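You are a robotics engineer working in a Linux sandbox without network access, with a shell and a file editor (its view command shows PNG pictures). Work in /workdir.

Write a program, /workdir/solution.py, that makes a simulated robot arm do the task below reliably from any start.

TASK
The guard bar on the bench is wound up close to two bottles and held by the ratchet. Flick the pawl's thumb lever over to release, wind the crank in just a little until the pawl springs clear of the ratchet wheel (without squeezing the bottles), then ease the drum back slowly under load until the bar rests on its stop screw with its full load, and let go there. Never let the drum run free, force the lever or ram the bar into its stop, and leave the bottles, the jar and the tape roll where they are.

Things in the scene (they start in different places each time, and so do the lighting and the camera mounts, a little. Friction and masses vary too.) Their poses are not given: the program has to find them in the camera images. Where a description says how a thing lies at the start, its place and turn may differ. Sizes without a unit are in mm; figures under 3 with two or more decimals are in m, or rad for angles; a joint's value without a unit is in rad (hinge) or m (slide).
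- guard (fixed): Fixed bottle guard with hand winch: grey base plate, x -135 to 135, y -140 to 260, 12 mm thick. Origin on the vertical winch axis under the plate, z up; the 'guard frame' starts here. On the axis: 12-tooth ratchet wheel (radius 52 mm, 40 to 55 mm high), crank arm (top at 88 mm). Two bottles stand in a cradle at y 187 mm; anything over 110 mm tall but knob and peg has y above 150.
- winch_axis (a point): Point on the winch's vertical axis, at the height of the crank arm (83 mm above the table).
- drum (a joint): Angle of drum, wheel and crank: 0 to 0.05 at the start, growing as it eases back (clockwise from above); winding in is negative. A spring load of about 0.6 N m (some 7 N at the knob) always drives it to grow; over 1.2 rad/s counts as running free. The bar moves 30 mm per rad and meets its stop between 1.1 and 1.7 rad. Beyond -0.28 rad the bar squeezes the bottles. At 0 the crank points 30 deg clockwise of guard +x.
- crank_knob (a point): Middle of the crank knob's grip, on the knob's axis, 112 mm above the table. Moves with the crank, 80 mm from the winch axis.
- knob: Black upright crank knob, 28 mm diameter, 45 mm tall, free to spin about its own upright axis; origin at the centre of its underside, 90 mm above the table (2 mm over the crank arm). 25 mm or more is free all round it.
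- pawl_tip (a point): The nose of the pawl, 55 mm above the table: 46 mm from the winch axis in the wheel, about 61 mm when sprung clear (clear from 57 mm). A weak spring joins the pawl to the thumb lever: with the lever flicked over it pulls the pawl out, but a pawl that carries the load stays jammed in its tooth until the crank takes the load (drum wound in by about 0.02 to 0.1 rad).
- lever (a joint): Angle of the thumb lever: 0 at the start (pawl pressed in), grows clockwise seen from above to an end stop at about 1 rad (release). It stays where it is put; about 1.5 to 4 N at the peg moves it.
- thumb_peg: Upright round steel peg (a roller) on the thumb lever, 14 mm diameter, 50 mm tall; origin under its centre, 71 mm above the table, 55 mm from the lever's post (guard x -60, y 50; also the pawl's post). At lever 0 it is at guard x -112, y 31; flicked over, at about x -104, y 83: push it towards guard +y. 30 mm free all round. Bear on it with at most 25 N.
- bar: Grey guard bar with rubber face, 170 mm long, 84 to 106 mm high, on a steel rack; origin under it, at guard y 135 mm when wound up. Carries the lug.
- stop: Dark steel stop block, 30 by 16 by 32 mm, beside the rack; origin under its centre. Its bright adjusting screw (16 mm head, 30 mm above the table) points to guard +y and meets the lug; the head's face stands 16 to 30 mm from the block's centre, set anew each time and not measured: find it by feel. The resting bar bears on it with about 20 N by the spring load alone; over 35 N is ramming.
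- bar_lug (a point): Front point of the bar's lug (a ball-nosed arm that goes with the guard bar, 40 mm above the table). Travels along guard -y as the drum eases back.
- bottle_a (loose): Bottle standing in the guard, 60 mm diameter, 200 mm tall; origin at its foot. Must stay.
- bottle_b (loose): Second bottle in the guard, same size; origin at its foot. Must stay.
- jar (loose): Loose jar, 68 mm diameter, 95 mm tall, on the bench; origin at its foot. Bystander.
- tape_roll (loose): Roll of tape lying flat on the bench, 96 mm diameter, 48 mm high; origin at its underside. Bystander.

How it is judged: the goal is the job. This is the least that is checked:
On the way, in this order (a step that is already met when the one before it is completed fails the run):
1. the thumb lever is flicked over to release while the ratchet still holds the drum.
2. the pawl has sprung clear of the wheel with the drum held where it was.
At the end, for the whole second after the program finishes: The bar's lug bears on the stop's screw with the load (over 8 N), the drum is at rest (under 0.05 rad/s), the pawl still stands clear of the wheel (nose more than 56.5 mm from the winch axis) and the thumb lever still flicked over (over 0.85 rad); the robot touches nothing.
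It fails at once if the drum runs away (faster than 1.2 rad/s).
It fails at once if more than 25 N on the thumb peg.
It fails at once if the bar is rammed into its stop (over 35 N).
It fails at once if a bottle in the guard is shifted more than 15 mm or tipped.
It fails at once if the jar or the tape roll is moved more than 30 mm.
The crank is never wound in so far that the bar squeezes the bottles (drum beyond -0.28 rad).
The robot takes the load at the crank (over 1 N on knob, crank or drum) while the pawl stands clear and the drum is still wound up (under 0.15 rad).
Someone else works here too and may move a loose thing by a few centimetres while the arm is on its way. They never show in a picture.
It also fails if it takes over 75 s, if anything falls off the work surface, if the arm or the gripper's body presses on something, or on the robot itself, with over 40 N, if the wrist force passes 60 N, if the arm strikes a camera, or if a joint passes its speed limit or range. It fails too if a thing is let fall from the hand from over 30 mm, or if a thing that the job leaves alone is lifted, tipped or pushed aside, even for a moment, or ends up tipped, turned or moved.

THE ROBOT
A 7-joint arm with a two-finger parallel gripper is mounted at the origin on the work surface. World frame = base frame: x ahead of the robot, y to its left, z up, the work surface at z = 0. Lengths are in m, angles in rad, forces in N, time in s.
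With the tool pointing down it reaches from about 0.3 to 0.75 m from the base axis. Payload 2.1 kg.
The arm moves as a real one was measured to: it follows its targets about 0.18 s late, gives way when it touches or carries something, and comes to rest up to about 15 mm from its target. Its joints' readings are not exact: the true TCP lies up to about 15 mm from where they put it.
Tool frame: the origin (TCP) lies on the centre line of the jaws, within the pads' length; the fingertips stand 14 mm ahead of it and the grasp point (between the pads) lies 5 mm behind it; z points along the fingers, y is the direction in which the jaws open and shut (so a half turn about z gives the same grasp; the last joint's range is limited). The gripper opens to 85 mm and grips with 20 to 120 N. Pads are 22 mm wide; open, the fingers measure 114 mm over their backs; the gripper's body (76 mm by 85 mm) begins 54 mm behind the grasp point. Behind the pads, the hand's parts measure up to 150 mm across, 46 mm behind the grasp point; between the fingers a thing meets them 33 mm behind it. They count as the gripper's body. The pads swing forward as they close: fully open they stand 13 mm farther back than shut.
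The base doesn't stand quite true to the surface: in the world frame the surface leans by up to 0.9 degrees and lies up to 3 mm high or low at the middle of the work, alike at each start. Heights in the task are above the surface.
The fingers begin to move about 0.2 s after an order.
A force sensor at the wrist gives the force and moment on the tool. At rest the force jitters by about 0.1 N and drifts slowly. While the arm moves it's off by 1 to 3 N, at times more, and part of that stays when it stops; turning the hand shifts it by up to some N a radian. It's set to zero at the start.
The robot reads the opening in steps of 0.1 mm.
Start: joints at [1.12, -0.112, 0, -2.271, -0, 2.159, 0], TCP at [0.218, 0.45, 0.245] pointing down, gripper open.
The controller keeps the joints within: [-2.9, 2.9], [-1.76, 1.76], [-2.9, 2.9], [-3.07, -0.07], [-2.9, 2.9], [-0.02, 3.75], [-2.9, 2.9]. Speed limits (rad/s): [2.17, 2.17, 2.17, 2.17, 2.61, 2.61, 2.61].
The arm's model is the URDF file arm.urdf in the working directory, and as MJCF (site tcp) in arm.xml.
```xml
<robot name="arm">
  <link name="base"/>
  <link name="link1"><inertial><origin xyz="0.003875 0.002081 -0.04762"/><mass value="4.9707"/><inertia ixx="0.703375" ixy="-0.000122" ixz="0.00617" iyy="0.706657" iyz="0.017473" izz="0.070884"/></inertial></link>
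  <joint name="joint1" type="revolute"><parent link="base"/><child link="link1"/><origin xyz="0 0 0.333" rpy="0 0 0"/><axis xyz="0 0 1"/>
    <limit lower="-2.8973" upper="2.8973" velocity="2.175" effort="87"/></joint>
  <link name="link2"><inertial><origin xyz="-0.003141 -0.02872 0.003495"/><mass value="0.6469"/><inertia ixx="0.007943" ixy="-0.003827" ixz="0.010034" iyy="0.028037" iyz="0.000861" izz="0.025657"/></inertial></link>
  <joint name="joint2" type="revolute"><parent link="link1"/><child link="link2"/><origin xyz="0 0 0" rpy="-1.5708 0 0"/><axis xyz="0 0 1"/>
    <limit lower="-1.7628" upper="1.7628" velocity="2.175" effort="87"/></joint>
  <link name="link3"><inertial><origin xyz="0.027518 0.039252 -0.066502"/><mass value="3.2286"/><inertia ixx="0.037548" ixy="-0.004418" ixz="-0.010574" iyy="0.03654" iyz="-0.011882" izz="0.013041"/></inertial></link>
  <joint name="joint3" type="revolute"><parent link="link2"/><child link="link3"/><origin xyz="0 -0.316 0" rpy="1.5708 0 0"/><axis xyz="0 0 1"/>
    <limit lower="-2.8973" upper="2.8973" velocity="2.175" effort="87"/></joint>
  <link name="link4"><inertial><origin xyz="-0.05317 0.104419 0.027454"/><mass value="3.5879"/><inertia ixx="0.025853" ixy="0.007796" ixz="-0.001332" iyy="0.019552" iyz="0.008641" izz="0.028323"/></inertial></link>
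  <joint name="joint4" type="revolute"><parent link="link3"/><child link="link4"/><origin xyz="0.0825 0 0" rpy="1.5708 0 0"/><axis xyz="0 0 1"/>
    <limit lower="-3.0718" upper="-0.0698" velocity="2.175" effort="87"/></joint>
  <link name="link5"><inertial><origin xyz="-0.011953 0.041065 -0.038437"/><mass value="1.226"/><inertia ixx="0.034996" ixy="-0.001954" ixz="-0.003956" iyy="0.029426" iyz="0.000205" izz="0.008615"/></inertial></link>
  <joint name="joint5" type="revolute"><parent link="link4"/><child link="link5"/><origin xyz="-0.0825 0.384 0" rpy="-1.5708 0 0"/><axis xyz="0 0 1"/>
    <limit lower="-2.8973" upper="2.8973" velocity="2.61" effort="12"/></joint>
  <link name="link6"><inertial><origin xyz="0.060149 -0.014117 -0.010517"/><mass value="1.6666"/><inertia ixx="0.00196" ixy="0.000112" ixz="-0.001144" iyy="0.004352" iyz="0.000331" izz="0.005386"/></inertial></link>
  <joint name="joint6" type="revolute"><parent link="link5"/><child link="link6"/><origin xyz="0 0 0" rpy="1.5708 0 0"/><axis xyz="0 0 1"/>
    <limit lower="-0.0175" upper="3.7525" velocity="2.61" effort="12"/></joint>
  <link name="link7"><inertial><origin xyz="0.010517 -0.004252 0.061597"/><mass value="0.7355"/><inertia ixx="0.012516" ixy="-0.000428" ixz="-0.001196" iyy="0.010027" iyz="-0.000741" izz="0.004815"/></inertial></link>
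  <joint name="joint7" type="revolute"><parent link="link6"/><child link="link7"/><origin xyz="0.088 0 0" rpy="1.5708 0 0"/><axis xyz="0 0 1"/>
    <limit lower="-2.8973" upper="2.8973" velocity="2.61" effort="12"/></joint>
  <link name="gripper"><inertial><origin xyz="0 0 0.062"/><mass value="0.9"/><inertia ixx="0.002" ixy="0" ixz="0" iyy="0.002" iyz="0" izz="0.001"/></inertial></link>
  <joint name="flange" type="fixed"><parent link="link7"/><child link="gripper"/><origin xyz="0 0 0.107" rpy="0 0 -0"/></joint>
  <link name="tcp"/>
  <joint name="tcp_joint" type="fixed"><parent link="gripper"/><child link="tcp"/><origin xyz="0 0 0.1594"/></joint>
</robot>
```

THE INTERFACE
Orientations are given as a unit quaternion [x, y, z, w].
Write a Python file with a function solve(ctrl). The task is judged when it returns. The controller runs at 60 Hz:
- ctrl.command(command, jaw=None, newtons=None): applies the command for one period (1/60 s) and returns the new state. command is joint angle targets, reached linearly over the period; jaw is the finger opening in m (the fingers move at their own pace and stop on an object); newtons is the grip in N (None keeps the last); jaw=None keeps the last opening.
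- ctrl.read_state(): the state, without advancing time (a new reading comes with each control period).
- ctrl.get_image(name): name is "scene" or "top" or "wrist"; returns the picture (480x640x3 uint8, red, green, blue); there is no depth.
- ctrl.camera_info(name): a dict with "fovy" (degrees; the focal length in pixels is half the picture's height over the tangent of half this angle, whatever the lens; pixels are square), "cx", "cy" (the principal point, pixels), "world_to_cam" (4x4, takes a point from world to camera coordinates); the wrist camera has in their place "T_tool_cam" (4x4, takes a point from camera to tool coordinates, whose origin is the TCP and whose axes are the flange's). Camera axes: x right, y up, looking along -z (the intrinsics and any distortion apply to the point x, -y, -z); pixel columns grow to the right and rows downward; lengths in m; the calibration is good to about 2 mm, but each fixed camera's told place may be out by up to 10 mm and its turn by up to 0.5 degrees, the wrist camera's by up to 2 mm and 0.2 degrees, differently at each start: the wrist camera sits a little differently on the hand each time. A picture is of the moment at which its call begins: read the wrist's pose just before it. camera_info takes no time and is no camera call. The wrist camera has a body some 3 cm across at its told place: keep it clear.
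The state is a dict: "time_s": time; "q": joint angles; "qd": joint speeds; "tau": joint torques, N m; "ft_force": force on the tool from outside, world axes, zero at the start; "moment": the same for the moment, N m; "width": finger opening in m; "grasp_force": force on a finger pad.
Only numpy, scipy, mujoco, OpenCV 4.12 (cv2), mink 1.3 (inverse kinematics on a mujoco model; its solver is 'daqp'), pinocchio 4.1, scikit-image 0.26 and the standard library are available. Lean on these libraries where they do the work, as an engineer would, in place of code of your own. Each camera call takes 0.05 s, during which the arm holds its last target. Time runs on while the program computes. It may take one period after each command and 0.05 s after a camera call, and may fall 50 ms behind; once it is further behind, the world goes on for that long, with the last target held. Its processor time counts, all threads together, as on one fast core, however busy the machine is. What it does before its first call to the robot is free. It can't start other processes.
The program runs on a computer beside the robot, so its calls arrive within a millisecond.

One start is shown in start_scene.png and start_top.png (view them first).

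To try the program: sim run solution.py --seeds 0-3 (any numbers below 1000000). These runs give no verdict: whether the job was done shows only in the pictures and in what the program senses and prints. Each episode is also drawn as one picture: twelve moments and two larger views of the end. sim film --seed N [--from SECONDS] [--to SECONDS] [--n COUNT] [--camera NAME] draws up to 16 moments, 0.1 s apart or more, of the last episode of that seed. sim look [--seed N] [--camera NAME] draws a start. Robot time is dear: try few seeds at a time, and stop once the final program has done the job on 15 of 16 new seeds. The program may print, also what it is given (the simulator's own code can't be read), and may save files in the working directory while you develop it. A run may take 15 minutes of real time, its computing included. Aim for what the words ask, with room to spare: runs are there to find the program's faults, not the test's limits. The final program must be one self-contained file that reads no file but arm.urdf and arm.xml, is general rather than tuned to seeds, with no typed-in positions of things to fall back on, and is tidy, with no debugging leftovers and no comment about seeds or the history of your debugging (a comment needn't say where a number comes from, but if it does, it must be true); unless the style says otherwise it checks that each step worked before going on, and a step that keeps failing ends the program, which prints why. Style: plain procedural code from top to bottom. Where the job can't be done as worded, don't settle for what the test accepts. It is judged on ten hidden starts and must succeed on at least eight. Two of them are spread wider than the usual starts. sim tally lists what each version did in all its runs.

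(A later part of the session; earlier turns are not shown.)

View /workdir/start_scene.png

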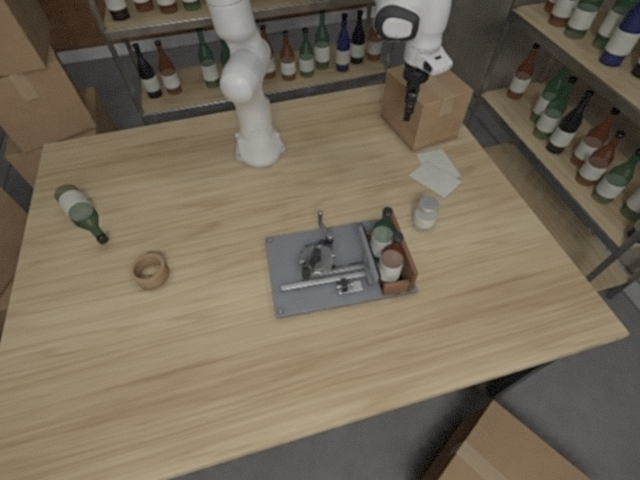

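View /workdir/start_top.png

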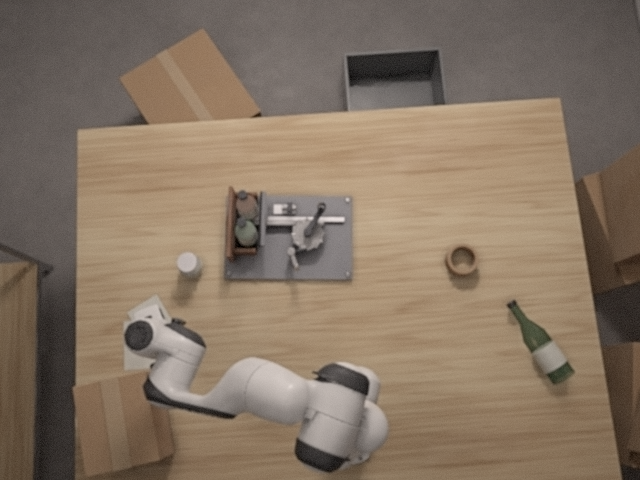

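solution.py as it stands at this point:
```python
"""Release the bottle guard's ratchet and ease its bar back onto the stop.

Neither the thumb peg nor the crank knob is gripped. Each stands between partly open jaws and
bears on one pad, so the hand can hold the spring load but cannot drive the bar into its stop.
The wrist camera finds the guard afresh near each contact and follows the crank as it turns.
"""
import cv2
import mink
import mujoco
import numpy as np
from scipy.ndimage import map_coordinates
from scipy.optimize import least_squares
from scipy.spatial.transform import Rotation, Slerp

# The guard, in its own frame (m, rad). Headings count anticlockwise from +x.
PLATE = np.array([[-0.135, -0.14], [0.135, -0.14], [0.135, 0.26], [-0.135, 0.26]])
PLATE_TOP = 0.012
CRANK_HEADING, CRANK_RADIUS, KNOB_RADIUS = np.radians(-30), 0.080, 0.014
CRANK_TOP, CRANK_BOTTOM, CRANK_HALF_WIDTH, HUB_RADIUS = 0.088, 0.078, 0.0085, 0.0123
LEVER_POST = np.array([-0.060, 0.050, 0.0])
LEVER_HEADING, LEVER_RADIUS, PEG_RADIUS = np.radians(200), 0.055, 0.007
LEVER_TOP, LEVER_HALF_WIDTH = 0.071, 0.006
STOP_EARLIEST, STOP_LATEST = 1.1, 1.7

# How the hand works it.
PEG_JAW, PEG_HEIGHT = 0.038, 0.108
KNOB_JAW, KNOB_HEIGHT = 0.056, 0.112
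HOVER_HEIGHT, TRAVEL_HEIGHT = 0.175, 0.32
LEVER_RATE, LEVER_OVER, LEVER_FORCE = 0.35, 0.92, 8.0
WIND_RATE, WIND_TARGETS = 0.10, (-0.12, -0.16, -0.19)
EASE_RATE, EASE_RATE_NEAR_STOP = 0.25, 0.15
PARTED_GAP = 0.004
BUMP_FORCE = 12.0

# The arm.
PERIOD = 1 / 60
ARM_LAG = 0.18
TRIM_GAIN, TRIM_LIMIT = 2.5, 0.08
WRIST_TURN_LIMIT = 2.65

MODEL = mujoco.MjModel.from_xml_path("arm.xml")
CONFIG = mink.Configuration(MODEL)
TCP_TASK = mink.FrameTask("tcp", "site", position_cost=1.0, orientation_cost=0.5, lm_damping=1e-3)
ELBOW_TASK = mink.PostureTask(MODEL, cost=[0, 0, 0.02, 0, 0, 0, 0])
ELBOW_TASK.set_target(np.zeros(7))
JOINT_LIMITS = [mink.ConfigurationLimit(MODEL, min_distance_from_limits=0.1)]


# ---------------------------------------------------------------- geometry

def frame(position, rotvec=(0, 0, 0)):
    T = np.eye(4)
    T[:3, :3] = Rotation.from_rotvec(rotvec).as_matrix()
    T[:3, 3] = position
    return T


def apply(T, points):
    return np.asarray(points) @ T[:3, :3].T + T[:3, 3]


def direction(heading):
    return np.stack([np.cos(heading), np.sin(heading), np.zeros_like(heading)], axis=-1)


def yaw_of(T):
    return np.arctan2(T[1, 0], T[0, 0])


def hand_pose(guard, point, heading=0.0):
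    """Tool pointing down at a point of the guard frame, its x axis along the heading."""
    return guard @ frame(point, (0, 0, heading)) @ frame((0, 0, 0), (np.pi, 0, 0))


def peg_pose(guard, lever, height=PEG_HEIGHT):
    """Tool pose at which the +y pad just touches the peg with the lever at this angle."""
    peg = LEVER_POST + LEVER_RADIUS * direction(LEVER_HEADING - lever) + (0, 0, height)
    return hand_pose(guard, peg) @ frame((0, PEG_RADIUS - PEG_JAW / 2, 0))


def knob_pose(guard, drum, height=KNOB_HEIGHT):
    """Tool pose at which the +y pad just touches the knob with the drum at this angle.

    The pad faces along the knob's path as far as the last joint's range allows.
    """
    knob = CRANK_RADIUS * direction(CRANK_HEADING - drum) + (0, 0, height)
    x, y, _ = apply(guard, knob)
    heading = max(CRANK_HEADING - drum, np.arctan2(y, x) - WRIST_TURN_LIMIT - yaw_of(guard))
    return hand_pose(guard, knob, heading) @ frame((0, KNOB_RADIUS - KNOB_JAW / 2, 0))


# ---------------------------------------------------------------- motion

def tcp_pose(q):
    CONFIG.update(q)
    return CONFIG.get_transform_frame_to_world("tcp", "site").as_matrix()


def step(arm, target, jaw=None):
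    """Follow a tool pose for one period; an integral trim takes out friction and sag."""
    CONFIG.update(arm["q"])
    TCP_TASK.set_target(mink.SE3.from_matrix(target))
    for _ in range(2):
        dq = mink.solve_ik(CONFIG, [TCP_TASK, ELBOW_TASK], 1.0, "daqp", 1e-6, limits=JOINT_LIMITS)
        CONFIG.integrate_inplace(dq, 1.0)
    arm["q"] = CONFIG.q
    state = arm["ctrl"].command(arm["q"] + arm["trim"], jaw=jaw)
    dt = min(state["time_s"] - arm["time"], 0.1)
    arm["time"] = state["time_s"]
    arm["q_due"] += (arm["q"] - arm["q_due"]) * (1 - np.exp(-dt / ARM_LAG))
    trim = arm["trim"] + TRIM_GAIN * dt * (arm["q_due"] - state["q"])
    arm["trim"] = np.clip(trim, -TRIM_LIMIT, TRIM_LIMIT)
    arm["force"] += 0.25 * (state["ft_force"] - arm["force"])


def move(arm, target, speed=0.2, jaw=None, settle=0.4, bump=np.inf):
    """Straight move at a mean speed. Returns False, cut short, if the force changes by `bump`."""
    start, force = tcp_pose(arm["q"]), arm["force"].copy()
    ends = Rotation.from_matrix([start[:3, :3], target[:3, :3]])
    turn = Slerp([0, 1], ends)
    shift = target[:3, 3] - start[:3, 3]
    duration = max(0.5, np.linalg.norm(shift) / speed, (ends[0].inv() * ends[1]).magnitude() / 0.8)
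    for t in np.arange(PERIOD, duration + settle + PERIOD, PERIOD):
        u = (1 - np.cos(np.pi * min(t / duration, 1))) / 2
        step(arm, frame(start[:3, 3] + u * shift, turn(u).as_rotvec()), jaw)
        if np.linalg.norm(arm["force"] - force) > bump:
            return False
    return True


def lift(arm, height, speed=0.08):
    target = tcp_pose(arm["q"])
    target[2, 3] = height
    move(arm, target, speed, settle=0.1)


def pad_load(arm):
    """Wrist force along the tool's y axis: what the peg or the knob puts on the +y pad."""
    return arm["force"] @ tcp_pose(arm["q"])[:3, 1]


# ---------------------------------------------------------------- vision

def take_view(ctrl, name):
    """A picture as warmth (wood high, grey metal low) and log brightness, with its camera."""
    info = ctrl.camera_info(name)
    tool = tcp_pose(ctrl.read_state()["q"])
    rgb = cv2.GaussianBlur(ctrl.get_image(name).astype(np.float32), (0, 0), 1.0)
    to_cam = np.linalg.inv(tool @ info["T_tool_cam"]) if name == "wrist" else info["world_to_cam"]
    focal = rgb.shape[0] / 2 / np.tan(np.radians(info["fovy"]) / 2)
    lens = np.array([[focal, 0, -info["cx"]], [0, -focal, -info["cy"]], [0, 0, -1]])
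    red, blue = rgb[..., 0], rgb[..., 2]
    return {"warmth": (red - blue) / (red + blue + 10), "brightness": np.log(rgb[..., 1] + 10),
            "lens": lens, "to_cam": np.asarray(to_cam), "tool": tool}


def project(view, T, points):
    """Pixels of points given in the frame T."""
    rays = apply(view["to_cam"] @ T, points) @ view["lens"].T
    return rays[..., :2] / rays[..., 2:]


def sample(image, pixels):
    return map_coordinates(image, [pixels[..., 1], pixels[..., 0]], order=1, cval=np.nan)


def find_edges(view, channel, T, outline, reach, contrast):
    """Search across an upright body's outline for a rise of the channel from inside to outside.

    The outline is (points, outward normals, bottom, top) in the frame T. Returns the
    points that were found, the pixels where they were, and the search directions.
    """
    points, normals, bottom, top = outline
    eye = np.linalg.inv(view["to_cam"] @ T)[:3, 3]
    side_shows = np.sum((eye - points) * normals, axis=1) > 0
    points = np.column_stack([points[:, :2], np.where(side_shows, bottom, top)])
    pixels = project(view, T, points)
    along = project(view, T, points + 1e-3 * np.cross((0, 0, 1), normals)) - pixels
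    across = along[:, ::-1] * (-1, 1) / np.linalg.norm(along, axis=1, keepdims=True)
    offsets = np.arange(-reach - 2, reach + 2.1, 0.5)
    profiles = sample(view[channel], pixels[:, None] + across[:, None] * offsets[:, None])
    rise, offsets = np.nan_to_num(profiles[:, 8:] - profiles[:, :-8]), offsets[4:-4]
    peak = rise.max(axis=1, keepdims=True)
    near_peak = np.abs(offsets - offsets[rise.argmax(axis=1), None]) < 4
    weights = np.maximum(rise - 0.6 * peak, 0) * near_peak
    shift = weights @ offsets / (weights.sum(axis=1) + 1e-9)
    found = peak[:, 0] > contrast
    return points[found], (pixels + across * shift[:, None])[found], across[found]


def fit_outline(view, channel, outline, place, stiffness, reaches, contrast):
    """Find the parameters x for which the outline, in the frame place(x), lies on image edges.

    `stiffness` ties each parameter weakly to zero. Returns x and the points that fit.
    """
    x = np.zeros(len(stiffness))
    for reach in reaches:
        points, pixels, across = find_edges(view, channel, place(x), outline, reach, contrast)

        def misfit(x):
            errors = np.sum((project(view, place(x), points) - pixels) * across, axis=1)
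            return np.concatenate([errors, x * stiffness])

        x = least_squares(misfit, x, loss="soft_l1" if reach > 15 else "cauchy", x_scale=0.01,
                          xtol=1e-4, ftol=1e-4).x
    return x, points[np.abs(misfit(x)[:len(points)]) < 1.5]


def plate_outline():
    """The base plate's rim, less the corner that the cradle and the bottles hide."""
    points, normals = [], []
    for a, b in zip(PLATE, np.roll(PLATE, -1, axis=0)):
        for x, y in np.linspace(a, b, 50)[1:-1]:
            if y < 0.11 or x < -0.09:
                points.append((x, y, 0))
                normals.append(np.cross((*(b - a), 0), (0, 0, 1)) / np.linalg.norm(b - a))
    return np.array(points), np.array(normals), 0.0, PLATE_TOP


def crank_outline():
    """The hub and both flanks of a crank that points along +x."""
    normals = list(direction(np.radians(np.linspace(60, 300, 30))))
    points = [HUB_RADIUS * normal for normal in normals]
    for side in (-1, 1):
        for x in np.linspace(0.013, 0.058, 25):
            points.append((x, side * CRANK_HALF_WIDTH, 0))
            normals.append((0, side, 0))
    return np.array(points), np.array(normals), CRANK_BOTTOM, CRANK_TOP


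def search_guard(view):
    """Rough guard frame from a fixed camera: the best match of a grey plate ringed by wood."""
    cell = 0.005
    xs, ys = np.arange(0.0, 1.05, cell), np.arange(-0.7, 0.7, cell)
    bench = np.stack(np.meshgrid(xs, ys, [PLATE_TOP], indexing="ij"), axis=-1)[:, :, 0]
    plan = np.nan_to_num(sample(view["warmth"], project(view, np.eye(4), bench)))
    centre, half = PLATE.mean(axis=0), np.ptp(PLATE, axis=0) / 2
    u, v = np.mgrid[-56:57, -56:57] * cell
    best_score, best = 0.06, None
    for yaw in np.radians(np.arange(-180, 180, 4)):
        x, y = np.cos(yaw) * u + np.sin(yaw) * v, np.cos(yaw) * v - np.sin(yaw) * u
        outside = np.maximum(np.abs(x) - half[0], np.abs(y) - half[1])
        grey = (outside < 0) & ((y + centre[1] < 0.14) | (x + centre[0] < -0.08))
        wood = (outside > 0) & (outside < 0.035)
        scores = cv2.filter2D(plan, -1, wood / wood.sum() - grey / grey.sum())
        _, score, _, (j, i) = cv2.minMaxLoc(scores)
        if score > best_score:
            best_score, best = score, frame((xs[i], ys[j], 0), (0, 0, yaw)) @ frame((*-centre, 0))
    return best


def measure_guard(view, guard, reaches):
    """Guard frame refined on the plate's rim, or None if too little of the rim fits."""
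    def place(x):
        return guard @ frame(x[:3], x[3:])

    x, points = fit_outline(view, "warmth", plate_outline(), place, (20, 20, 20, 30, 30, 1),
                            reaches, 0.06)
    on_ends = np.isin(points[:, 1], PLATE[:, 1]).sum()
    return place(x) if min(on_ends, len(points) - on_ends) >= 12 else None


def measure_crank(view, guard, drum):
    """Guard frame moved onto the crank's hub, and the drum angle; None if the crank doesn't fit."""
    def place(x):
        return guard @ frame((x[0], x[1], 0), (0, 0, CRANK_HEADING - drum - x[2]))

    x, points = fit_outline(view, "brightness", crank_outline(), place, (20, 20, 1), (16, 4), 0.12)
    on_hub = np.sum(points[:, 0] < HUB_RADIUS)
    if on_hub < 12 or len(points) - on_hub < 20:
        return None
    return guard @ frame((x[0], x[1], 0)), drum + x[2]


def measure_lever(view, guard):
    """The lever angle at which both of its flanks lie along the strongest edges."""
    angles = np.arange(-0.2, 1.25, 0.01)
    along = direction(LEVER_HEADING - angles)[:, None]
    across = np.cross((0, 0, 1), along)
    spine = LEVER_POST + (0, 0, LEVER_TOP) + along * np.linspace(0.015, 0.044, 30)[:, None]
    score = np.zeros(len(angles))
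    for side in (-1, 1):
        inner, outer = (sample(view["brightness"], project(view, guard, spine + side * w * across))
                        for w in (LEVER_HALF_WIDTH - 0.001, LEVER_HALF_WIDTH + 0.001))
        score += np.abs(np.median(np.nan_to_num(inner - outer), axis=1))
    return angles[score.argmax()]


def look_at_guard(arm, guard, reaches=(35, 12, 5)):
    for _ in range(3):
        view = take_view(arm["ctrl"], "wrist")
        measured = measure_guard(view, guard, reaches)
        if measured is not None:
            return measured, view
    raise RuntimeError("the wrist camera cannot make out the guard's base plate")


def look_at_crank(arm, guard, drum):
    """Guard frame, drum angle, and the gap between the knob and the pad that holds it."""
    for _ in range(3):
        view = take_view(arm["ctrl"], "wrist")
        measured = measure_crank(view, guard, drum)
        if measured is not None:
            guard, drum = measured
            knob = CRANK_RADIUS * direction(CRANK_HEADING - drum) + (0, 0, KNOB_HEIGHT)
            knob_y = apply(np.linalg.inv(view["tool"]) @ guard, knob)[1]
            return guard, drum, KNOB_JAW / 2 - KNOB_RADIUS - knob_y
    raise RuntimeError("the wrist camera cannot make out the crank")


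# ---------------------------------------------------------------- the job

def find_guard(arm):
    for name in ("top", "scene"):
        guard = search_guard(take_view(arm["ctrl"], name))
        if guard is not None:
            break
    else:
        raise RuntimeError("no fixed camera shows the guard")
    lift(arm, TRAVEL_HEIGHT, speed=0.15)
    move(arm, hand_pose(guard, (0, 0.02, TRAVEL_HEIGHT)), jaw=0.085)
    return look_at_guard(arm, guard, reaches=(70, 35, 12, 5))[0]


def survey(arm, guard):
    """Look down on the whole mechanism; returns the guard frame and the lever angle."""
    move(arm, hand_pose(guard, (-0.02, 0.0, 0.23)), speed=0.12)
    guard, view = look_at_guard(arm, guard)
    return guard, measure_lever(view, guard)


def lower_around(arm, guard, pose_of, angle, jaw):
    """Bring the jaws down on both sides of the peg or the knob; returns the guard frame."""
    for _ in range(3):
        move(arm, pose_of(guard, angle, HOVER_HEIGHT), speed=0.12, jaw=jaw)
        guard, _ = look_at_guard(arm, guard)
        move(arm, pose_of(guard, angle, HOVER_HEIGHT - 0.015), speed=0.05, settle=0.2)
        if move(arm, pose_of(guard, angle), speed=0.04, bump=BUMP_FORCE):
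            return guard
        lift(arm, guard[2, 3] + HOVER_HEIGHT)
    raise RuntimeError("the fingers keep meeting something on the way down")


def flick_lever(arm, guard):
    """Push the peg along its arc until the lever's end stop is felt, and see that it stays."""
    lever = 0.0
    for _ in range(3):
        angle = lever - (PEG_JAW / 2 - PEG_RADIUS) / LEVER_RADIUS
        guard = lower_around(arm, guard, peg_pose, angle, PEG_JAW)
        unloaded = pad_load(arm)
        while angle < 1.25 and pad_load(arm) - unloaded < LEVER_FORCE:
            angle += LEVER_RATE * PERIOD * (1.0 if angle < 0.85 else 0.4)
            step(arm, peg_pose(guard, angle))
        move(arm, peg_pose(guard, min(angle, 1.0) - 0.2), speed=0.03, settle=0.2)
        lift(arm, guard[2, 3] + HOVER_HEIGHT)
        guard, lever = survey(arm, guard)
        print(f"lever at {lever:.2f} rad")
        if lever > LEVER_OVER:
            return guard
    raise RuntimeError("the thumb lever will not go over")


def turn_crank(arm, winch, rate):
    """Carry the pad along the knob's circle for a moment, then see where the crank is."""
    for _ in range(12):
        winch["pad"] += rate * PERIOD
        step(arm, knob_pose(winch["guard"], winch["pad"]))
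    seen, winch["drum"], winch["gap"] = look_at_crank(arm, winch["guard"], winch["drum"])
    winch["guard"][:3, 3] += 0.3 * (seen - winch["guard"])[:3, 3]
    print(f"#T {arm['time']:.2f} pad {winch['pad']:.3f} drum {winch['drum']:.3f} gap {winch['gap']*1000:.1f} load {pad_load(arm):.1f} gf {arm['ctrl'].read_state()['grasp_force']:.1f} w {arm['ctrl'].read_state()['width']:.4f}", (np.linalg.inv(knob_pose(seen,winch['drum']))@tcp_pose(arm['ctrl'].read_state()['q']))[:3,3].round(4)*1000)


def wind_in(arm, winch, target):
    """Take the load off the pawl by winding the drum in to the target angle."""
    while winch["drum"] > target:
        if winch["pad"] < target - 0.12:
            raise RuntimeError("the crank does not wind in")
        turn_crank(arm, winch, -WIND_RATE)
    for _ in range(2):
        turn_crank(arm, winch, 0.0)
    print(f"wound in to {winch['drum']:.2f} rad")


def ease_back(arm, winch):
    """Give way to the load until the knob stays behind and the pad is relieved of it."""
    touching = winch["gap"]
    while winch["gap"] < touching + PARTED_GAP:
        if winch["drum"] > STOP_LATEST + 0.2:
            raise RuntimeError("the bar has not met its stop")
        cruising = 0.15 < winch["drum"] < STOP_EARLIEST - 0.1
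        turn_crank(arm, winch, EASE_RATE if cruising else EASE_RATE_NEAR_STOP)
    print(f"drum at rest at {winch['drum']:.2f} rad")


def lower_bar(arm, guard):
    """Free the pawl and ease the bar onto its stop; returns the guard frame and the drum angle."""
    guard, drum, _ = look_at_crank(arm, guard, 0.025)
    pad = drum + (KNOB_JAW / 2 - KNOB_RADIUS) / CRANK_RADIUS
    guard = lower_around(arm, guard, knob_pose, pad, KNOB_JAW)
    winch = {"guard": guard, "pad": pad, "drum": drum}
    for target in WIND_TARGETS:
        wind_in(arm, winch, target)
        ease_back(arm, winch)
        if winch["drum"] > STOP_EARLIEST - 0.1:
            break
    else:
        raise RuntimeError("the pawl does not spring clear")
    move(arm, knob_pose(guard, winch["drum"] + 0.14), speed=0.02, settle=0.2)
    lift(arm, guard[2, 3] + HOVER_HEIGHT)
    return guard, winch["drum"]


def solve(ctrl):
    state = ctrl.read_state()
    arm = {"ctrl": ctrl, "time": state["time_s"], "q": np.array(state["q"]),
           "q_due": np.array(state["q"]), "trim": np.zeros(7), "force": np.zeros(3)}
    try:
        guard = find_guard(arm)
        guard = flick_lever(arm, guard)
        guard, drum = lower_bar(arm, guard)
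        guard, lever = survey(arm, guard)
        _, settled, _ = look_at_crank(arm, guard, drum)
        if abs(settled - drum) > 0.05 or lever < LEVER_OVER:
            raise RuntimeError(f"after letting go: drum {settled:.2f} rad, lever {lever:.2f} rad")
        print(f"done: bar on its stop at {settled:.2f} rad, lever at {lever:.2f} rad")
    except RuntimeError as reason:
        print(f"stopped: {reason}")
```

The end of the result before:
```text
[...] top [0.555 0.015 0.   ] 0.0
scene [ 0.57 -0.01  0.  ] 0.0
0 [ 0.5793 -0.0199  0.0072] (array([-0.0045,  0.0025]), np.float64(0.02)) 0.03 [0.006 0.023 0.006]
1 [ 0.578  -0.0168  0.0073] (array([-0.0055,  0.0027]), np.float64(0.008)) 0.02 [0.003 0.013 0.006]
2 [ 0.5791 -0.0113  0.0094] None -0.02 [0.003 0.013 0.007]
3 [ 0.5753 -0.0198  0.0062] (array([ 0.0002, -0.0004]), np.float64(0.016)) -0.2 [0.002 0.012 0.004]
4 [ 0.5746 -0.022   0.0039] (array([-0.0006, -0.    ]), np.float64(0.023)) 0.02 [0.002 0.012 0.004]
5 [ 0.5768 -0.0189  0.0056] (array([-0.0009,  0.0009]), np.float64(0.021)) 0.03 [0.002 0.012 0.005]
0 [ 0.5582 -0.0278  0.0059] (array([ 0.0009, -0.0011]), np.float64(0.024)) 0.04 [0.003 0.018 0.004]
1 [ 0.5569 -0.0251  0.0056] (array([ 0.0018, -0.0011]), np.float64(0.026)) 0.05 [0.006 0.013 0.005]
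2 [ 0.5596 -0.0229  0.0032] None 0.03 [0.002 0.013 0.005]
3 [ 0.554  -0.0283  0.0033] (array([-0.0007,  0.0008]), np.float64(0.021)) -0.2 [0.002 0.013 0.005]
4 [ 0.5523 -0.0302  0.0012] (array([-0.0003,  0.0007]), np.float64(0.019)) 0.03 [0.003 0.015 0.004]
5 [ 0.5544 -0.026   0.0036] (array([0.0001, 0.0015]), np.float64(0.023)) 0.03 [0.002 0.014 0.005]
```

```bash
cd /workdir; python - <<'E'
s=open('solution.py').read()
s=s.replace("""    guard, drum, _ = look_at_crank(arm, guard, 0.025)
    pad =""","""    drum = DRUM_AT_START
    pad =""")
s=s.replace("STOP_EARLIEST, STOP_LATEST = 1.1, 1.7","DRUM_AT_START, STOP_EARLIEST, STOP_LATEST = 0.025, 1.1, 1.7")
s=s.replace("""        guard, lever = survey(arm, guard)
        _, settled, _ = look_at_crank(arm, guard, drum)
""","""        guard, settled, _ = look_at_crank(arm, guard, drum)
        guard, lever = survey(arm, guard)
""")
open('solution.py','w').write(s)
E
cat solution.py rec.py > dev.py; time sim run dev.py --seeds 1
```

```text
seed 1: stopped at 44.23 s: the program stopped with an error, or used up its computing time (44.23 s, 0.26 s of it while the program computed)
  peaks (forces smoothed over 0.04 s; joint_speed as a share of its limit): {'wrist_N': 11.05, 'joint_speed': 0.45}
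  printed:
    Traceback (most recent call last):
      File "/workdir/dev.py", line 440, in solve
        f=f'd/r_{_time.time():.2f}.pkl';print(f);pickle.dump((log,shots),open(f,'wb'))
                                                 ~~~~~~~~~~~^^^^^^^^^^^^^^^^^^^^^^^^^^
    OSError: [Errno 27] File too large
    lever at 1.03 rad
    #T 21.31 pad 0.180 drum 0.022 gap 16.2 load 2.3 gf 0.0 w 0.0560 [ 1.8 16.2 -0. ]
    #T 21.56 pad 0.160 drum 0.023 gap 15.0 load 2.4 gf 0.0 w 0.0560 [ 3.4 15.4 -1.6]
    #T 21.81 pad 0.140 drum 0.022 gap 13.9 load 2.3 gf 0.0 w 0.0560 [ 3.2 13.6 -1.9]
    #T 22.06 pad 0.120 drum 0.022 gap 10.1 load 2.3 gf 0.0 w 0.0560 [ 1.5  9.5 -0.7]
    #T 22.31 pad 0.100 drum 0.021 gap 7.3 load 1.8 gf 0.0 w 0.0560 [0.8 7.  0.2]
    #T 22.56 pad 0.080 drum 0.021 gap 5.8 load 2.0 gf 0.0 w 0.0560 [0.8 5.5 0.2]
    #T 22.81 pad 0.060 drum 0.021 gap 4.2 load 1.9 gf 0.0 w 0.0560 [ 0.6  3.9 -0. ]
    #T 23.06 pad 0.040 drum 0.021 gap 2.7 load 1.7 gf 0.0 w 0.0560 [ 0.2  2.4 -0. ]
    #T 23.31 pad 0.020 drum 0.021 gap 1.2 load 1.8 gf 0.0 w 0.0560 [-0.   0.9  0. ]
    #T 23.56 pad -0.000 drum 0.021 gap -0.2 load 1.7 gf 0.0 w 0.0560 [-0.3 -0.5 -0. ]
    #T 23.81 pad -0.020 drum 0.021 gap -1.2 load 2.3 gf 0.4 w 0.0560 [-0.8 -1.2  0. ]
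    #T 24.06 pad -0.040 drum 0.020 gap -1.2 load 2.5 gf 0.8 w 0.0560 [-1.  -1.3  0. ]
    #T 24.31 pad -0.060 drum 0.018 gap -1.4 load 3.9 gf 1.4 w 0.0560 [-0.8 -1.4  0.1]
    #T 24.56 pad -0.080 drum 0.015 gap -1.5 load 5.1 gf 2.2 w 0.0560 [-0.6 -1.6  0.1]
    #T 24.81 pad -0.100 drum 0.012 gap -1.6 load 6.5 gf 3.1 w 0.0560 [-0.8 -1.6  0.1]
    #T 25.06 pad -0.120 drum 0.004 gap -1.5 load 8.5 gf 3.8 w 0.0560 [-1.1 -1.9  0.1]
    #T 25.31 pad -0.140 drum -0.027 gap -1.6 load 9.3 gf 4.3 w 0.0560 [-0.8 -2.3  0. ]
    #T 25.56 pad -0.160 drum -0.066 gap -1.7 load 9.9 gf 4.3 w 0.0560 [-0.5 -2.5 -0. ]
    #T 25.81 pad -0.180 drum -0.111 gap -1.6 load 9.7 gf 4.3 w 0.0560 [-0.3 -2.3 -0.1]
    #T 26.06 pad -0.200 drum -0.145 gap -1.6 load 9.6 gf 4.3 w 0.0560 [-0.1 -2.  -0.1]
    #T 26.31 pad -0.200 drum -0.162 gap -1.6 load 9.5 gf 4.2 w 0.0560 [ 0.1 -1.7 -0.1]
    #T 26.56 pad -0.200 drum -0.163 gap -1.6 load 9.5 gf 4.2 w 0.0560 [ 0.  -1.6 -0.1]
    wound in to -0.16 rad
    #T 26.81 pad -0.170 drum -0.163 gap -1.6 load 9.6 gf 4.2 w 0.0560 [ 0.  -1.6 -0.1]
    #T 27.06 pad -0.140 drum -0.164 gap -1.6 load 8.7 gf 3.5 w 0.0560 [ 0.  -1.5 -0.1]
    #T 27.31 pad -0.110 drum -0.150 gap -1.6 load 8.2 gf 3.3 w 0.0560 [ 0.5 -0.9 -0.1]
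    #T 27.56 pad -0.080 drum -0.112 gap -1.6 load 8.2 gf 3.3 w 0.0560 [ 1.1 -1.  -0.1]
    #T 27.81 pad -0.050 drum -0.079 gap -1.6 load 8.4 gf 3.3 w 0.0560 [ 1.8 -0.9 -0. ]
    #T 28.06 pad -0.020 drum -0.046 gap -1.4 load 8.1 gf 3.3 w 0.0560 [ 2.6 -0.8  0. ]
    #T 28.31 pad 0.010 drum -0.012 gap -1.4 load 8.4 gf 3.3 w 0.0560 [ 3.5 -0.9  0. ]
    #T 28.56 pad 0.040 drum 0.015 gap -1.3 load 8.5 gf 3.3 w 0.0560 [ 4.2 -0.8  0.2]
    #T 28.81 pad 0.070 drum 0.044 gap -1.5 load 8.3 gf 3.3 w 0.0560 [ 4.4 -0.8  0.2]
    #T 29.06 pad 0.100 drum 0.087 gap -1.5 load 8.3 gf 3.3 w 0.0560 [ 1.5 -0.9  0.3]
    #T 29.31 pad 0.130 drum 0.131 gap -1.7 load 8.9 gf 3.3 w 0.0560 [-1.  -0.9  0.3]
    #T 29.56 pad 0.160 drum 0.169 gap -1.8 load 8.6 gf 3.3 w 0.0560 [-1.2 -1.3  0.2]
    #T 29.81 pad 0.210 drum 0.193 gap -1.5 load 9.0 gf 3.2 w 0.0560 [-1.1 -0.8  0.2]
    #T 30.06 pad 0.260 drum 0.236 gap -1.4 load 8.6 gf 3.2 w 0.0560 [-0.9 -0.5  0.2]
    #T 30.31 pad 0.310 drum 0.285 gap -1.4 load 9.0 gf 3.2 w 0.0560 [-1.  -0.5  0.2]
    #T 30.56 pad 0.360 drum 0.335 gap -1.4 load 9.1 gf 3.2 w 0.0560 [-0.9 -0.6  0.2]
    #T 30.81 pad 0.410 drum 0.383 gap -1.3 load 10.1 gf 3.1 w 0.0560 [-0.9 -0.5  0.2]
    #T 31.06 pad 0.460 drum 0.434 gap -1.4 load 9.7 gf 3.1 w 0.0560 [-1.  -0.6  0.3]
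    #T 31.31 pad 0.510 drum 0.484 gap -1.4 load 9.5 gf 3.1 w 0.0560 [-0.9 -0.6  0.2]
    #T 31.56 pad 0.560 drum 0.534 gap -1.4 load 9.6 gf 3.1 w 0.0560 [-1.  -0.6  0.3]
    #T 31.81 pad 0.610 drum 0.584 gap -1.4 load 10.3 gf 3.0 w 0.0560 [-1.  -0.6  0.2]
    #T 32.06 pad 0.660 drum 0.632 gap -1.3 load 10.3 gf 3.0 w 0.0560 [-1.  -0.4  0.2]
    #T 32.31 pad 0.710 drum 0.680 gap -1.2 load 10.6 gf 3.0 w 0.0560 [-0.9 -0.4  0.2]
    #T 32.56 pad 0.760 drum 0.734 gap -1.5 load 10.3 gf 3.0 w 0.0560 [-0.9 -0.6  0.2]
    #T 32.81 pad 0.810 drum 0.784 gap -1.5 load 10.6 gf 2.9 w 0.0560 [-1.  -0.6  0.1]
    #T 33.06 pad 0.860 drum 0.834 gap -1.5 load 11.1 gf 2.9 w 0.0560 [-1.  -0.6  0.1]
    #T 33.31 pad 0.910 drum 0.884 gap -1.5 load 10.5 gf 2.9 w 0.0560 [-0.9 -0.6  0.1]
    #T 33.56 pad 0.960 drum 0.934 gap -1.4 load 11.4 gf 2.9 w 0.0560 [-0.7 -0.6  0. ]
    #T 33.81 pad 1.010 drum 0.984 gap -1.5 load 10.9 gf 2.9 w 0.0560 [-0.7 -0.6 -0. ]
    #T 34.06 pad 1.060 drum 1.034 gap -1.5 load 11.2 gf 2.9 w 0.0560 [-0.6 -0.6 -0. ]
    #T 34.31 pad 1.090 drum 1.082 gap -1.5 load 11.6 gf 2.9 w 0.0560 [-0.8 -0.8 -0.1]
    #T 34.56 pad 1.120 drum 1.115 gap -1.5 load 11.1 gf 2.9 w 0.0560 [-0.8 -1.  -0.1]
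    #T 34.81 pad 1.150 drum 1.143 gap -1.5 load 11.5 gf 2.9 w 0.0560 [-0.7 -1.1 -0.2]
    #T 35.06 pad 1.180 drum 1.171 gap -1.5 load 11.4 gf 2.8 w 0.0560 [-0.6 -1.  -0.2]
    #T 35.31 pad 1.210 drum 1.200 gap -1.6 load 11.4 gf 2.8 w 0.0560 [-0.6 -1.  -0.2]
    #T 35.56 pad 1.240 drum 1.231 gap -1.6 load 11.1 gf 2.8 w 0.0560 [-0.5 -1.  -0.3]
    #T 35.81 pad 1.270 drum 1.262 gap -1.6 load 11.4 gf 2.8 w 0.0560 [-0.6 -1.1 -0.3]
    #T 36.06 pad 1.300 drum 1.293 gap -1.6 load 11.8 gf 2.8 w 0.0560 [-0.6 -1.1 -0.3]
    #T 36.31 pad 1.330 drum 1.323 gap -1.6 load 11.7 gf 2.8 w 0.0560 [-0.6 -1.1 -0.4]
    #T 36.56 pad 1.360 drum 1.353 gap -1.6 load 11.7 gf 2.8 w 0.0560 [-0.5 -1.1 -0.4]
    #T 36.81 pad 1.390 drum 1.383 gap -1.6 load 11.8 gf 2.8 w 0.0560 [-0.6 -1.1 -0.4]
    #T 37.06 pad 1.420 drum 1.413 gap -1.7 load 12.0 gf 2.8 w 0.0560 [-0.5 -1.2 -0.4]
    #T 37.31 pad 1.450 drum 1.442 gap -1.7 load 11.9 gf 2.7 w 0.0560 [-0.3 -1.2 -0.5]
    #T 37.56 pad 1.480 drum 1.472 gap -1.8 load 11.7 gf 2.7 w 0.0560 [-0.1 -1.3 -0.5]
    #T 37.81 pad 1.510 drum 1.501 gap -1.8 load 11.8 gf 2.7 w 0.0560 [ 0.1 -1.3 -0.5]
    #T 38.06 pad 1.540 drum 1.532 gap -1.8 load 12.3 gf 2.5 w 0.0560 [ 0.1 -1.2 -0.1]
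    #T 38.31 pad 1.570 drum 1.543 gap -1.7 load 9.7 gf 1.4 w 0.0560 [ 0.2 -1.6  1.5]
    #T 38.56 pad 1.600 drum 1.546 gap -1.7 load 8.4 gf 0.5 w 0.0560 [ 0.4 -1.6  2.8]
    #T 38.81 pad 1.630 drum 1.549 gap -1.3 load 6.7 gf 0.0 w 0.0560 [ 0.8 -0.9  3.6]
    #T 39.06 pad 1.660 drum 1.549 gap 1.6 load 7.4 gf 0.0 w 0.0560 [2.  2.6 2.4]
    #T 39.31 pad 1.690 drum 1.549 gap 6.3 load 7.5 gf 0.0 w 0.0560 [2.1 7.6 0.5]
    drum at rest at 1.55 rad
    done: bar on its stop at 1.57 rad, lever at 1.05 rad
    d/r_1799222082.05.pkl
seed 1 drawn, picture: /workdir/pics/film_5_1.png
1 run

real	1m9.635s
user	0m0.032s
sys	0m0.004s
```

View /workdir/pics/film_5_1.png

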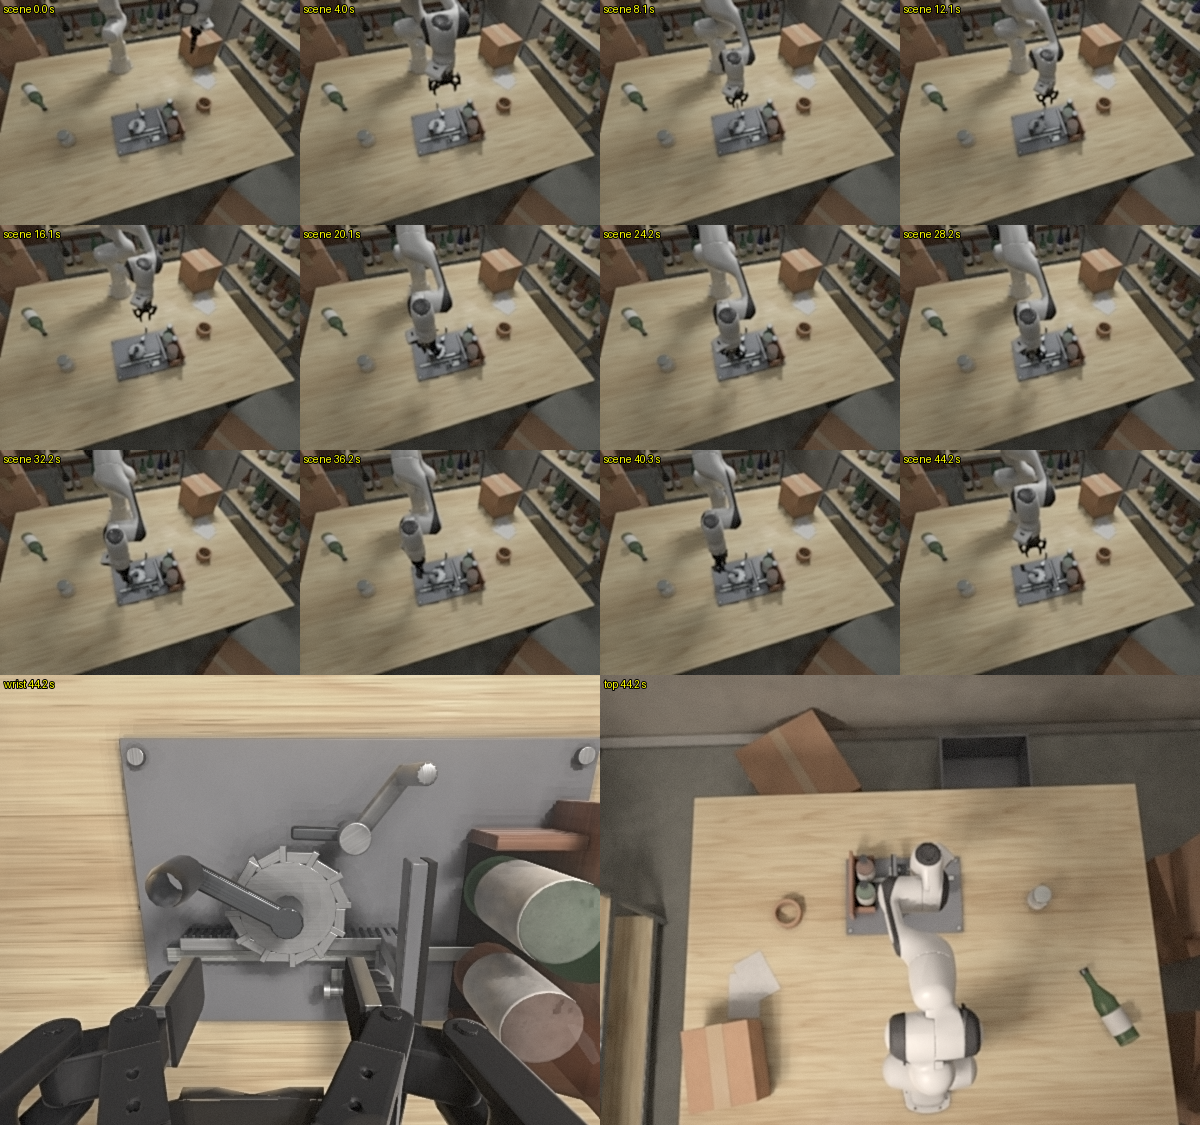

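```bash
cd /workdir; rm d/r_*; python - <<'E'
s=open('solution.py').read()
a=s.index("def pad_load");b=s.index("# ---------------------------------------------------------------- vision")
s=s[:a]+'''def pad_load(arm):
    """Force on the one loaded pad: the gripper reports the mean of its two pads."""
    return 2 * arm["ctrl"].read_state()["grasp_force"]


'''+s[b:]
a=s.index("def look_at_crank");b=s.index("# ---------------------------------------------------------------- the job")
s=s[:a]+'''def knob_gap(view, guard, drum):
    """Distance from the knob to the pad that holds it, as the camera has it."""
    knob = CRANK_RADIUS * direction(CRANK_HEADING - drum) + (0, 0, KNOB_HEIGHT)
    return KNOB_JAW / 2 - KNOB_RADIUS - apply(np.linalg.inv(view["tool"]) @ guard, knob)[1]


'''+s[b:]
a=s.index("def flick_lever")
s=s[:a]+'''def flick_lever(arm, guard):
    """Push the peg along its arc until the lever's end stop is felt, and see that it stays."""
    lever = 0.0
    for _ in range(3):
        angle = lever - (PEG_JAW / 2 - PEG_RADIUS) / LEVER_RADIUS
        guard = lower_around(arm, guard, peg_pose, angle, PEG_JAW)
        unloaded = arm["force"].copy()
        while (angle < LEVER_END + 0.25 and pad_load(arm) < LEVER_FORCE
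               and np.linalg.norm(arm["force"] - unloaded) < BUMP_FORCE):
            angle += PERIOD * (LEVER_RATE if angle < LEVER_END - 0.15 else LEVER_RATE_NEAR_END)
            step(arm, peg_pose(guard, angle))
        print(f"#L {arm['time']:.2f} angle {angle:.2f} pad {pad_load(arm):.1f}", (arm["force"] - unloaded).round(1))
        move(arm, peg_pose(guard, min(angle, LEVER_END) - 0.2), speed=0.03, settle=0.2)
        lift(arm, guard[2, 3] + HOVER_HEIGHT)
        guard, lever = survey(arm, guard)
        print(f"lever at {lever:.2f} rad")
        if lever > LEVER_OVER:
            return guard
    raise RuntimeError("the thumb lever will not go over")


def turn_crank(arm, winch, rate):
    """Carry the pad along the knob's circle for a moment, then see where the crank is.

    `winch` holds the guard frame, the angle the pad is sent to, the drum angle and the gap.
    """
    for _ in range(12):
        winch["pad"] += rate * PERIOD
        step(arm, knob_pose(winch["guard"], winch["pad"]))
        if pad_load(arm) > CARRYING_FORCE:
            winch["drum"] += rate * PERIOD
    view = take_view(arm["ctrl"], "wrist")
    measured = measure_crank(view, winch["guard"], winch["drum"])
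    winch["misses"] = winch["misses"] + 1 if measured is None else 0
    if winch["misses"] > 8:
        raise RuntimeError("the wrist camera has lost sight of the crank")
    seen, winch["drum"] = measured or (winch["guard"], winch["drum"])
    winch["gap"] = knob_gap(view, seen, winch["drum"])
    winch["guard"][:3, 3] += 0.3 * (seen - winch["guard"])[:3, 3]
    TR.append([arm['time'],winch['pad'],winch['drum'],winch['gap']*1000,pad_load(arm),winch['misses'],*(np.linalg.inv(knob_pose(seen,winch['drum']))@view['tool'])[:3,3]*1000])


def wind_in(arm, winch, target):
    """Take the load off the pawl by winding the drum in to the target angle."""
    while winch["drum"] > target:
        if winch["pad"] < target - 0.13 or pad_load(arm) > WIND_FORCE:
            raise RuntimeError("the crank does not wind in")
        turn_crank(arm, winch, -WIND_RATE if winch["pad"] > target else -WIND_RATE_NEAR_END)
    for _ in range(2):
        turn_crank(arm, winch, 0.0)
    print(f"wound in to {winch['drum']:.2f} rad, holding {pad_load(arm):.1f} N")


def ease_back(arm, winch):
    """Give way to the load until the pad is relieved of it and the knob stays behind."""
    touching = winch["gap"]
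    while pad_load(arm) > CARRYING_FORCE or winch["gap"] < touching + PARTED_GAP:
        if winch["pad"] > STOP_LATEST + 0.35 or winch["pad"] > winch["drum"] + 0.3:
            raise RuntimeError("the load has not come off the crank")
        cruising = 0.15 < winch["drum"] < STOP_EARLIEST - 0.1
        turn_crank(arm, winch, EASE_RATE if cruising else EASE_RATE_NEAR_STOP)
    print(f"drum at rest at {winch['drum']:.2f} rad")


def lower_bar(arm, guard):
    """Free the pawl and ease the bar onto its stop; returns the guard frame and the drum angle.

    The pawl is clear if the drum follows the pad back past the tooth that held it. If the
    drum comes to rest short of the stop's range instead, it is wound in a little farther.
    """
    pad = DRUM_AT_START + (KNOB_JAW / 2 - KNOB_RADIUS) / CRANK_RADIUS
    guard = lower_around(arm, guard, knob_pose, pad, KNOB_JAW)
    winch = {"guard": guard, "pad": pad, "drum": DRUM_AT_START, "misses": 0}
    for target in WIND_TARGETS:
        wind_in(arm, winch, target)
        ease_back(arm, winch)
        if winch["drum"] > STOP_EARLIEST - 0.1:
            return winch["guard"], winch["drum"]
    raise RuntimeError("the pawl does not spring clear")


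def let_go(arm, guard, drum):
    """Lift the hand off the knob and see that the crank and the lever have stayed put."""
    move(arm, knob_pose(guard, drum + 0.14), speed=0.02, settle=0.2)
    lift(arm, guard[2, 3] + HOVER_HEIGHT)
    measured = measure_crank(take_view(arm["ctrl"], "wrist"), guard, drum)
    guard, lever = survey(arm, guard)
    if measured is None or abs(measured[1] - drum) > 0.05:
        raise RuntimeError("the crank is not seen where it was let go")
    if lever < LEVER_OVER:
        raise RuntimeError(f"the thumb lever has gone back to {lever:.2f} rad")
    print(f"done: bar on its stop at {measured[1]:.2f} rad, lever at {lever:.2f} rad")


def solve(ctrl):
    state = ctrl.read_state()
    arm = {"ctrl": ctrl, "time": state["time_s"], "q": np.array(state["q"]),
           "q_due": np.array(state["q"]), "trim": np.zeros(7), "force": np.zeros(3)}
    try:
        guard = find_guard(arm)
        guard = flick_lever(arm, guard)
        guard, drum = lower_bar(arm, guard)
        let_go(arm, guard, drum)
    except RuntimeError as reason:
        print(f"stopped: {reason}")
'''
s=s.replace("""LEVER_RATE, LEVER_OVER, LEVER_FORCE = 0.35, 0.92, 8.0
WIND_RATE, WIND_TARGETS = 0.10, (-0.12, -0.16, -0.19)""","""LEVER_RATE, LEVER_RATE_NEAR_END, LEVER_OVER = 0.35, 0.14, 0.92
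WIND_RATE, WIND_RATE_NEAR_END, WIND_TARGETS = 0.10, 0.04, (-0.10, -0.15, -0.19)""")
s=s.replace("BUMP_FORCE = 12.0","CARRYING_FORCE, LEVER_FORCE, BUMP_FORCE, WIND_FORCE = 0.6, 7.5, 12.0, 20.0")
s=s.replace("LEVER_TOP, LEVER_HALF_WIDTH = 0.071, 0.006","LEVER_TOP, LEVER_HALF_WIDTH, LEVER_END = 0.071, 0.006, 1.0")
open('solution.py','w').write(s)
E
cat > rec.py <<'E'


import pickle, time as _time, types
TR=[]
_solve=solve
def solve(ctrl):
    log=[];shots=[];infos={}
    def command(q,jaw=None,newtons=None):
        s=ctrl.command(q,jaw=jaw,newtons=newtons);log.append((np.array(q),s));return s
    def get_image(n):
        s=ctrl.read_state();im=ctrl.get_image(n);shots.append((n,s,ctrl.camera_info(n),im));return im
    try: _solve(types.SimpleNamespace(command=command,get_image=get_image,read_state=ctrl.read_state,camera_info=ctrl.camera_info))
    finally:
        T=np.array(TR)
        if len(T):
            c=T[:,4]>1
            print('min drum %.3f maxrate %.2f misses %d radial %.1f..%.1f gap %.1f..%.1f load max %.1f'%(T[:,2].min(),(np.diff(T[:,2])/np.diff(T[:,0])).max(),(T[:,5]>0).sum(),T[c,6].min(),T[c,6].max(),T[c,3].min(),T[c,3].max(),T[:,4].max()))
            t=np.array([l[1]['time_s'] for l in log]);gf=np.array([l[1]['grasp_force'] for l in log]);print('peg max %.1f'%(2*gf[t<T[0,0]].max()),'q7 max %.2f'%max(l[1]['q'][6] for l in log))
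        f=f'd/r_{_time.time():.2f}.pkl';print(f)
        pickle.dump((log,T,[(n,s,i,cv2.imencode('.jpg',im,[1,93,cv2.IMWRITE_JPEG_SAMPLING_FACTOR,cv2.IMWRITE_JPEG_SAMPLING_FACTOR_444])[1]) for n,s,i,im in shots]),open(f,'wb'))
E
cat solution.py rec.py > dev.py; time sim run dev.py --seeds 2,5,7
```

```text
seed 2: ran (44.04 s, 0.41 s of it while the program computed)
  peaks (forces smoothed over 0.04 s; joint_speed as a share of its limit): {'wrist_N': 8.98, 'joint_speed': 0.45}
  printed:
    #L 13.91 angle 1.18 pad 7.5 [-4.2 -5.8  1.9]
    lever at 0.97 rad
    wound in to -0.11 rad, holding 8.8 N
    drum at rest at 1.46 rad
    done: bar on its stop at 1.46 rad, lever at 0.96 rad
    min drum -0.112 maxrate 0.28 misses 0 radial -2.2..7.3 gap -0.3..0.2 load max 8.8
    peg max 8.4 q7 max 2.54
    d/r_1799222231.76.pkl
seed 5: ran (41.88 s, 0.4 s of it while the program computed)
  peaks (forces smoothed over 0.04 s; joint_speed as a share of its limit): {'wrist_N': 10.56, 'joint_speed': 0.44}
  printed:
    #L 13.01 angle 1.14 pad 7.6 [ 1.6 -7.1  5.7]
    lever at 0.98 rad
    wound in to -0.12 rad, holding 9.0 N
    drum at rest at 1.32 rad
    done: bar on its stop at 1.33 rad, lever at 0.98 rad
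    min drum -0.122 maxrate 0.21 misses 0 radial -2.3..4.0 gap 0.2..0.8 load max 9.0
    peg max 8.2 q7 max 1.74
    d/r_1799222203.26.pkl
seed 7: ran (50.97 s, 0.43 s of it while the program computed)
  peaks (forces smoothed over 0.04 s; joint_speed as a share of its limit): {'wrist_N': 8.69, 'joint_speed': 0.45}
  printed:
    #L 10.18 angle 0.08 pad 7.6 [ 2.8 -4.1 -2.7]
    lever at 0.16 rad
    #L 21.97 angle 1.17 pad 7.5 [-3.5 -6.3  2.9]
    lever at 0.99 rad
    wound in to -0.13 rad, holding 8.4 N
    drum at rest at 1.35 rad
    done: bar on its stop at 1.35 rad, lever at 0.98 rad
    min drum -0.134 maxrate 0.26 misses 1 radial -3.3..4.5 gap -0.8..0.1 load max 8.6
    peg max 12.3 q7 max 2.40
    d/r_1799222214.18.pkl
seed 2 drawn, picture: /workdir/pics/film_8_2.png
seed 5 drawn, picture: /workdir/pics/film_8_5.png
seed 7 drawn, picture: /workdir/pics/film_8_7.png
3 run

real	1m40.138s
user	0m0.022s
sys	0m0.015s
```

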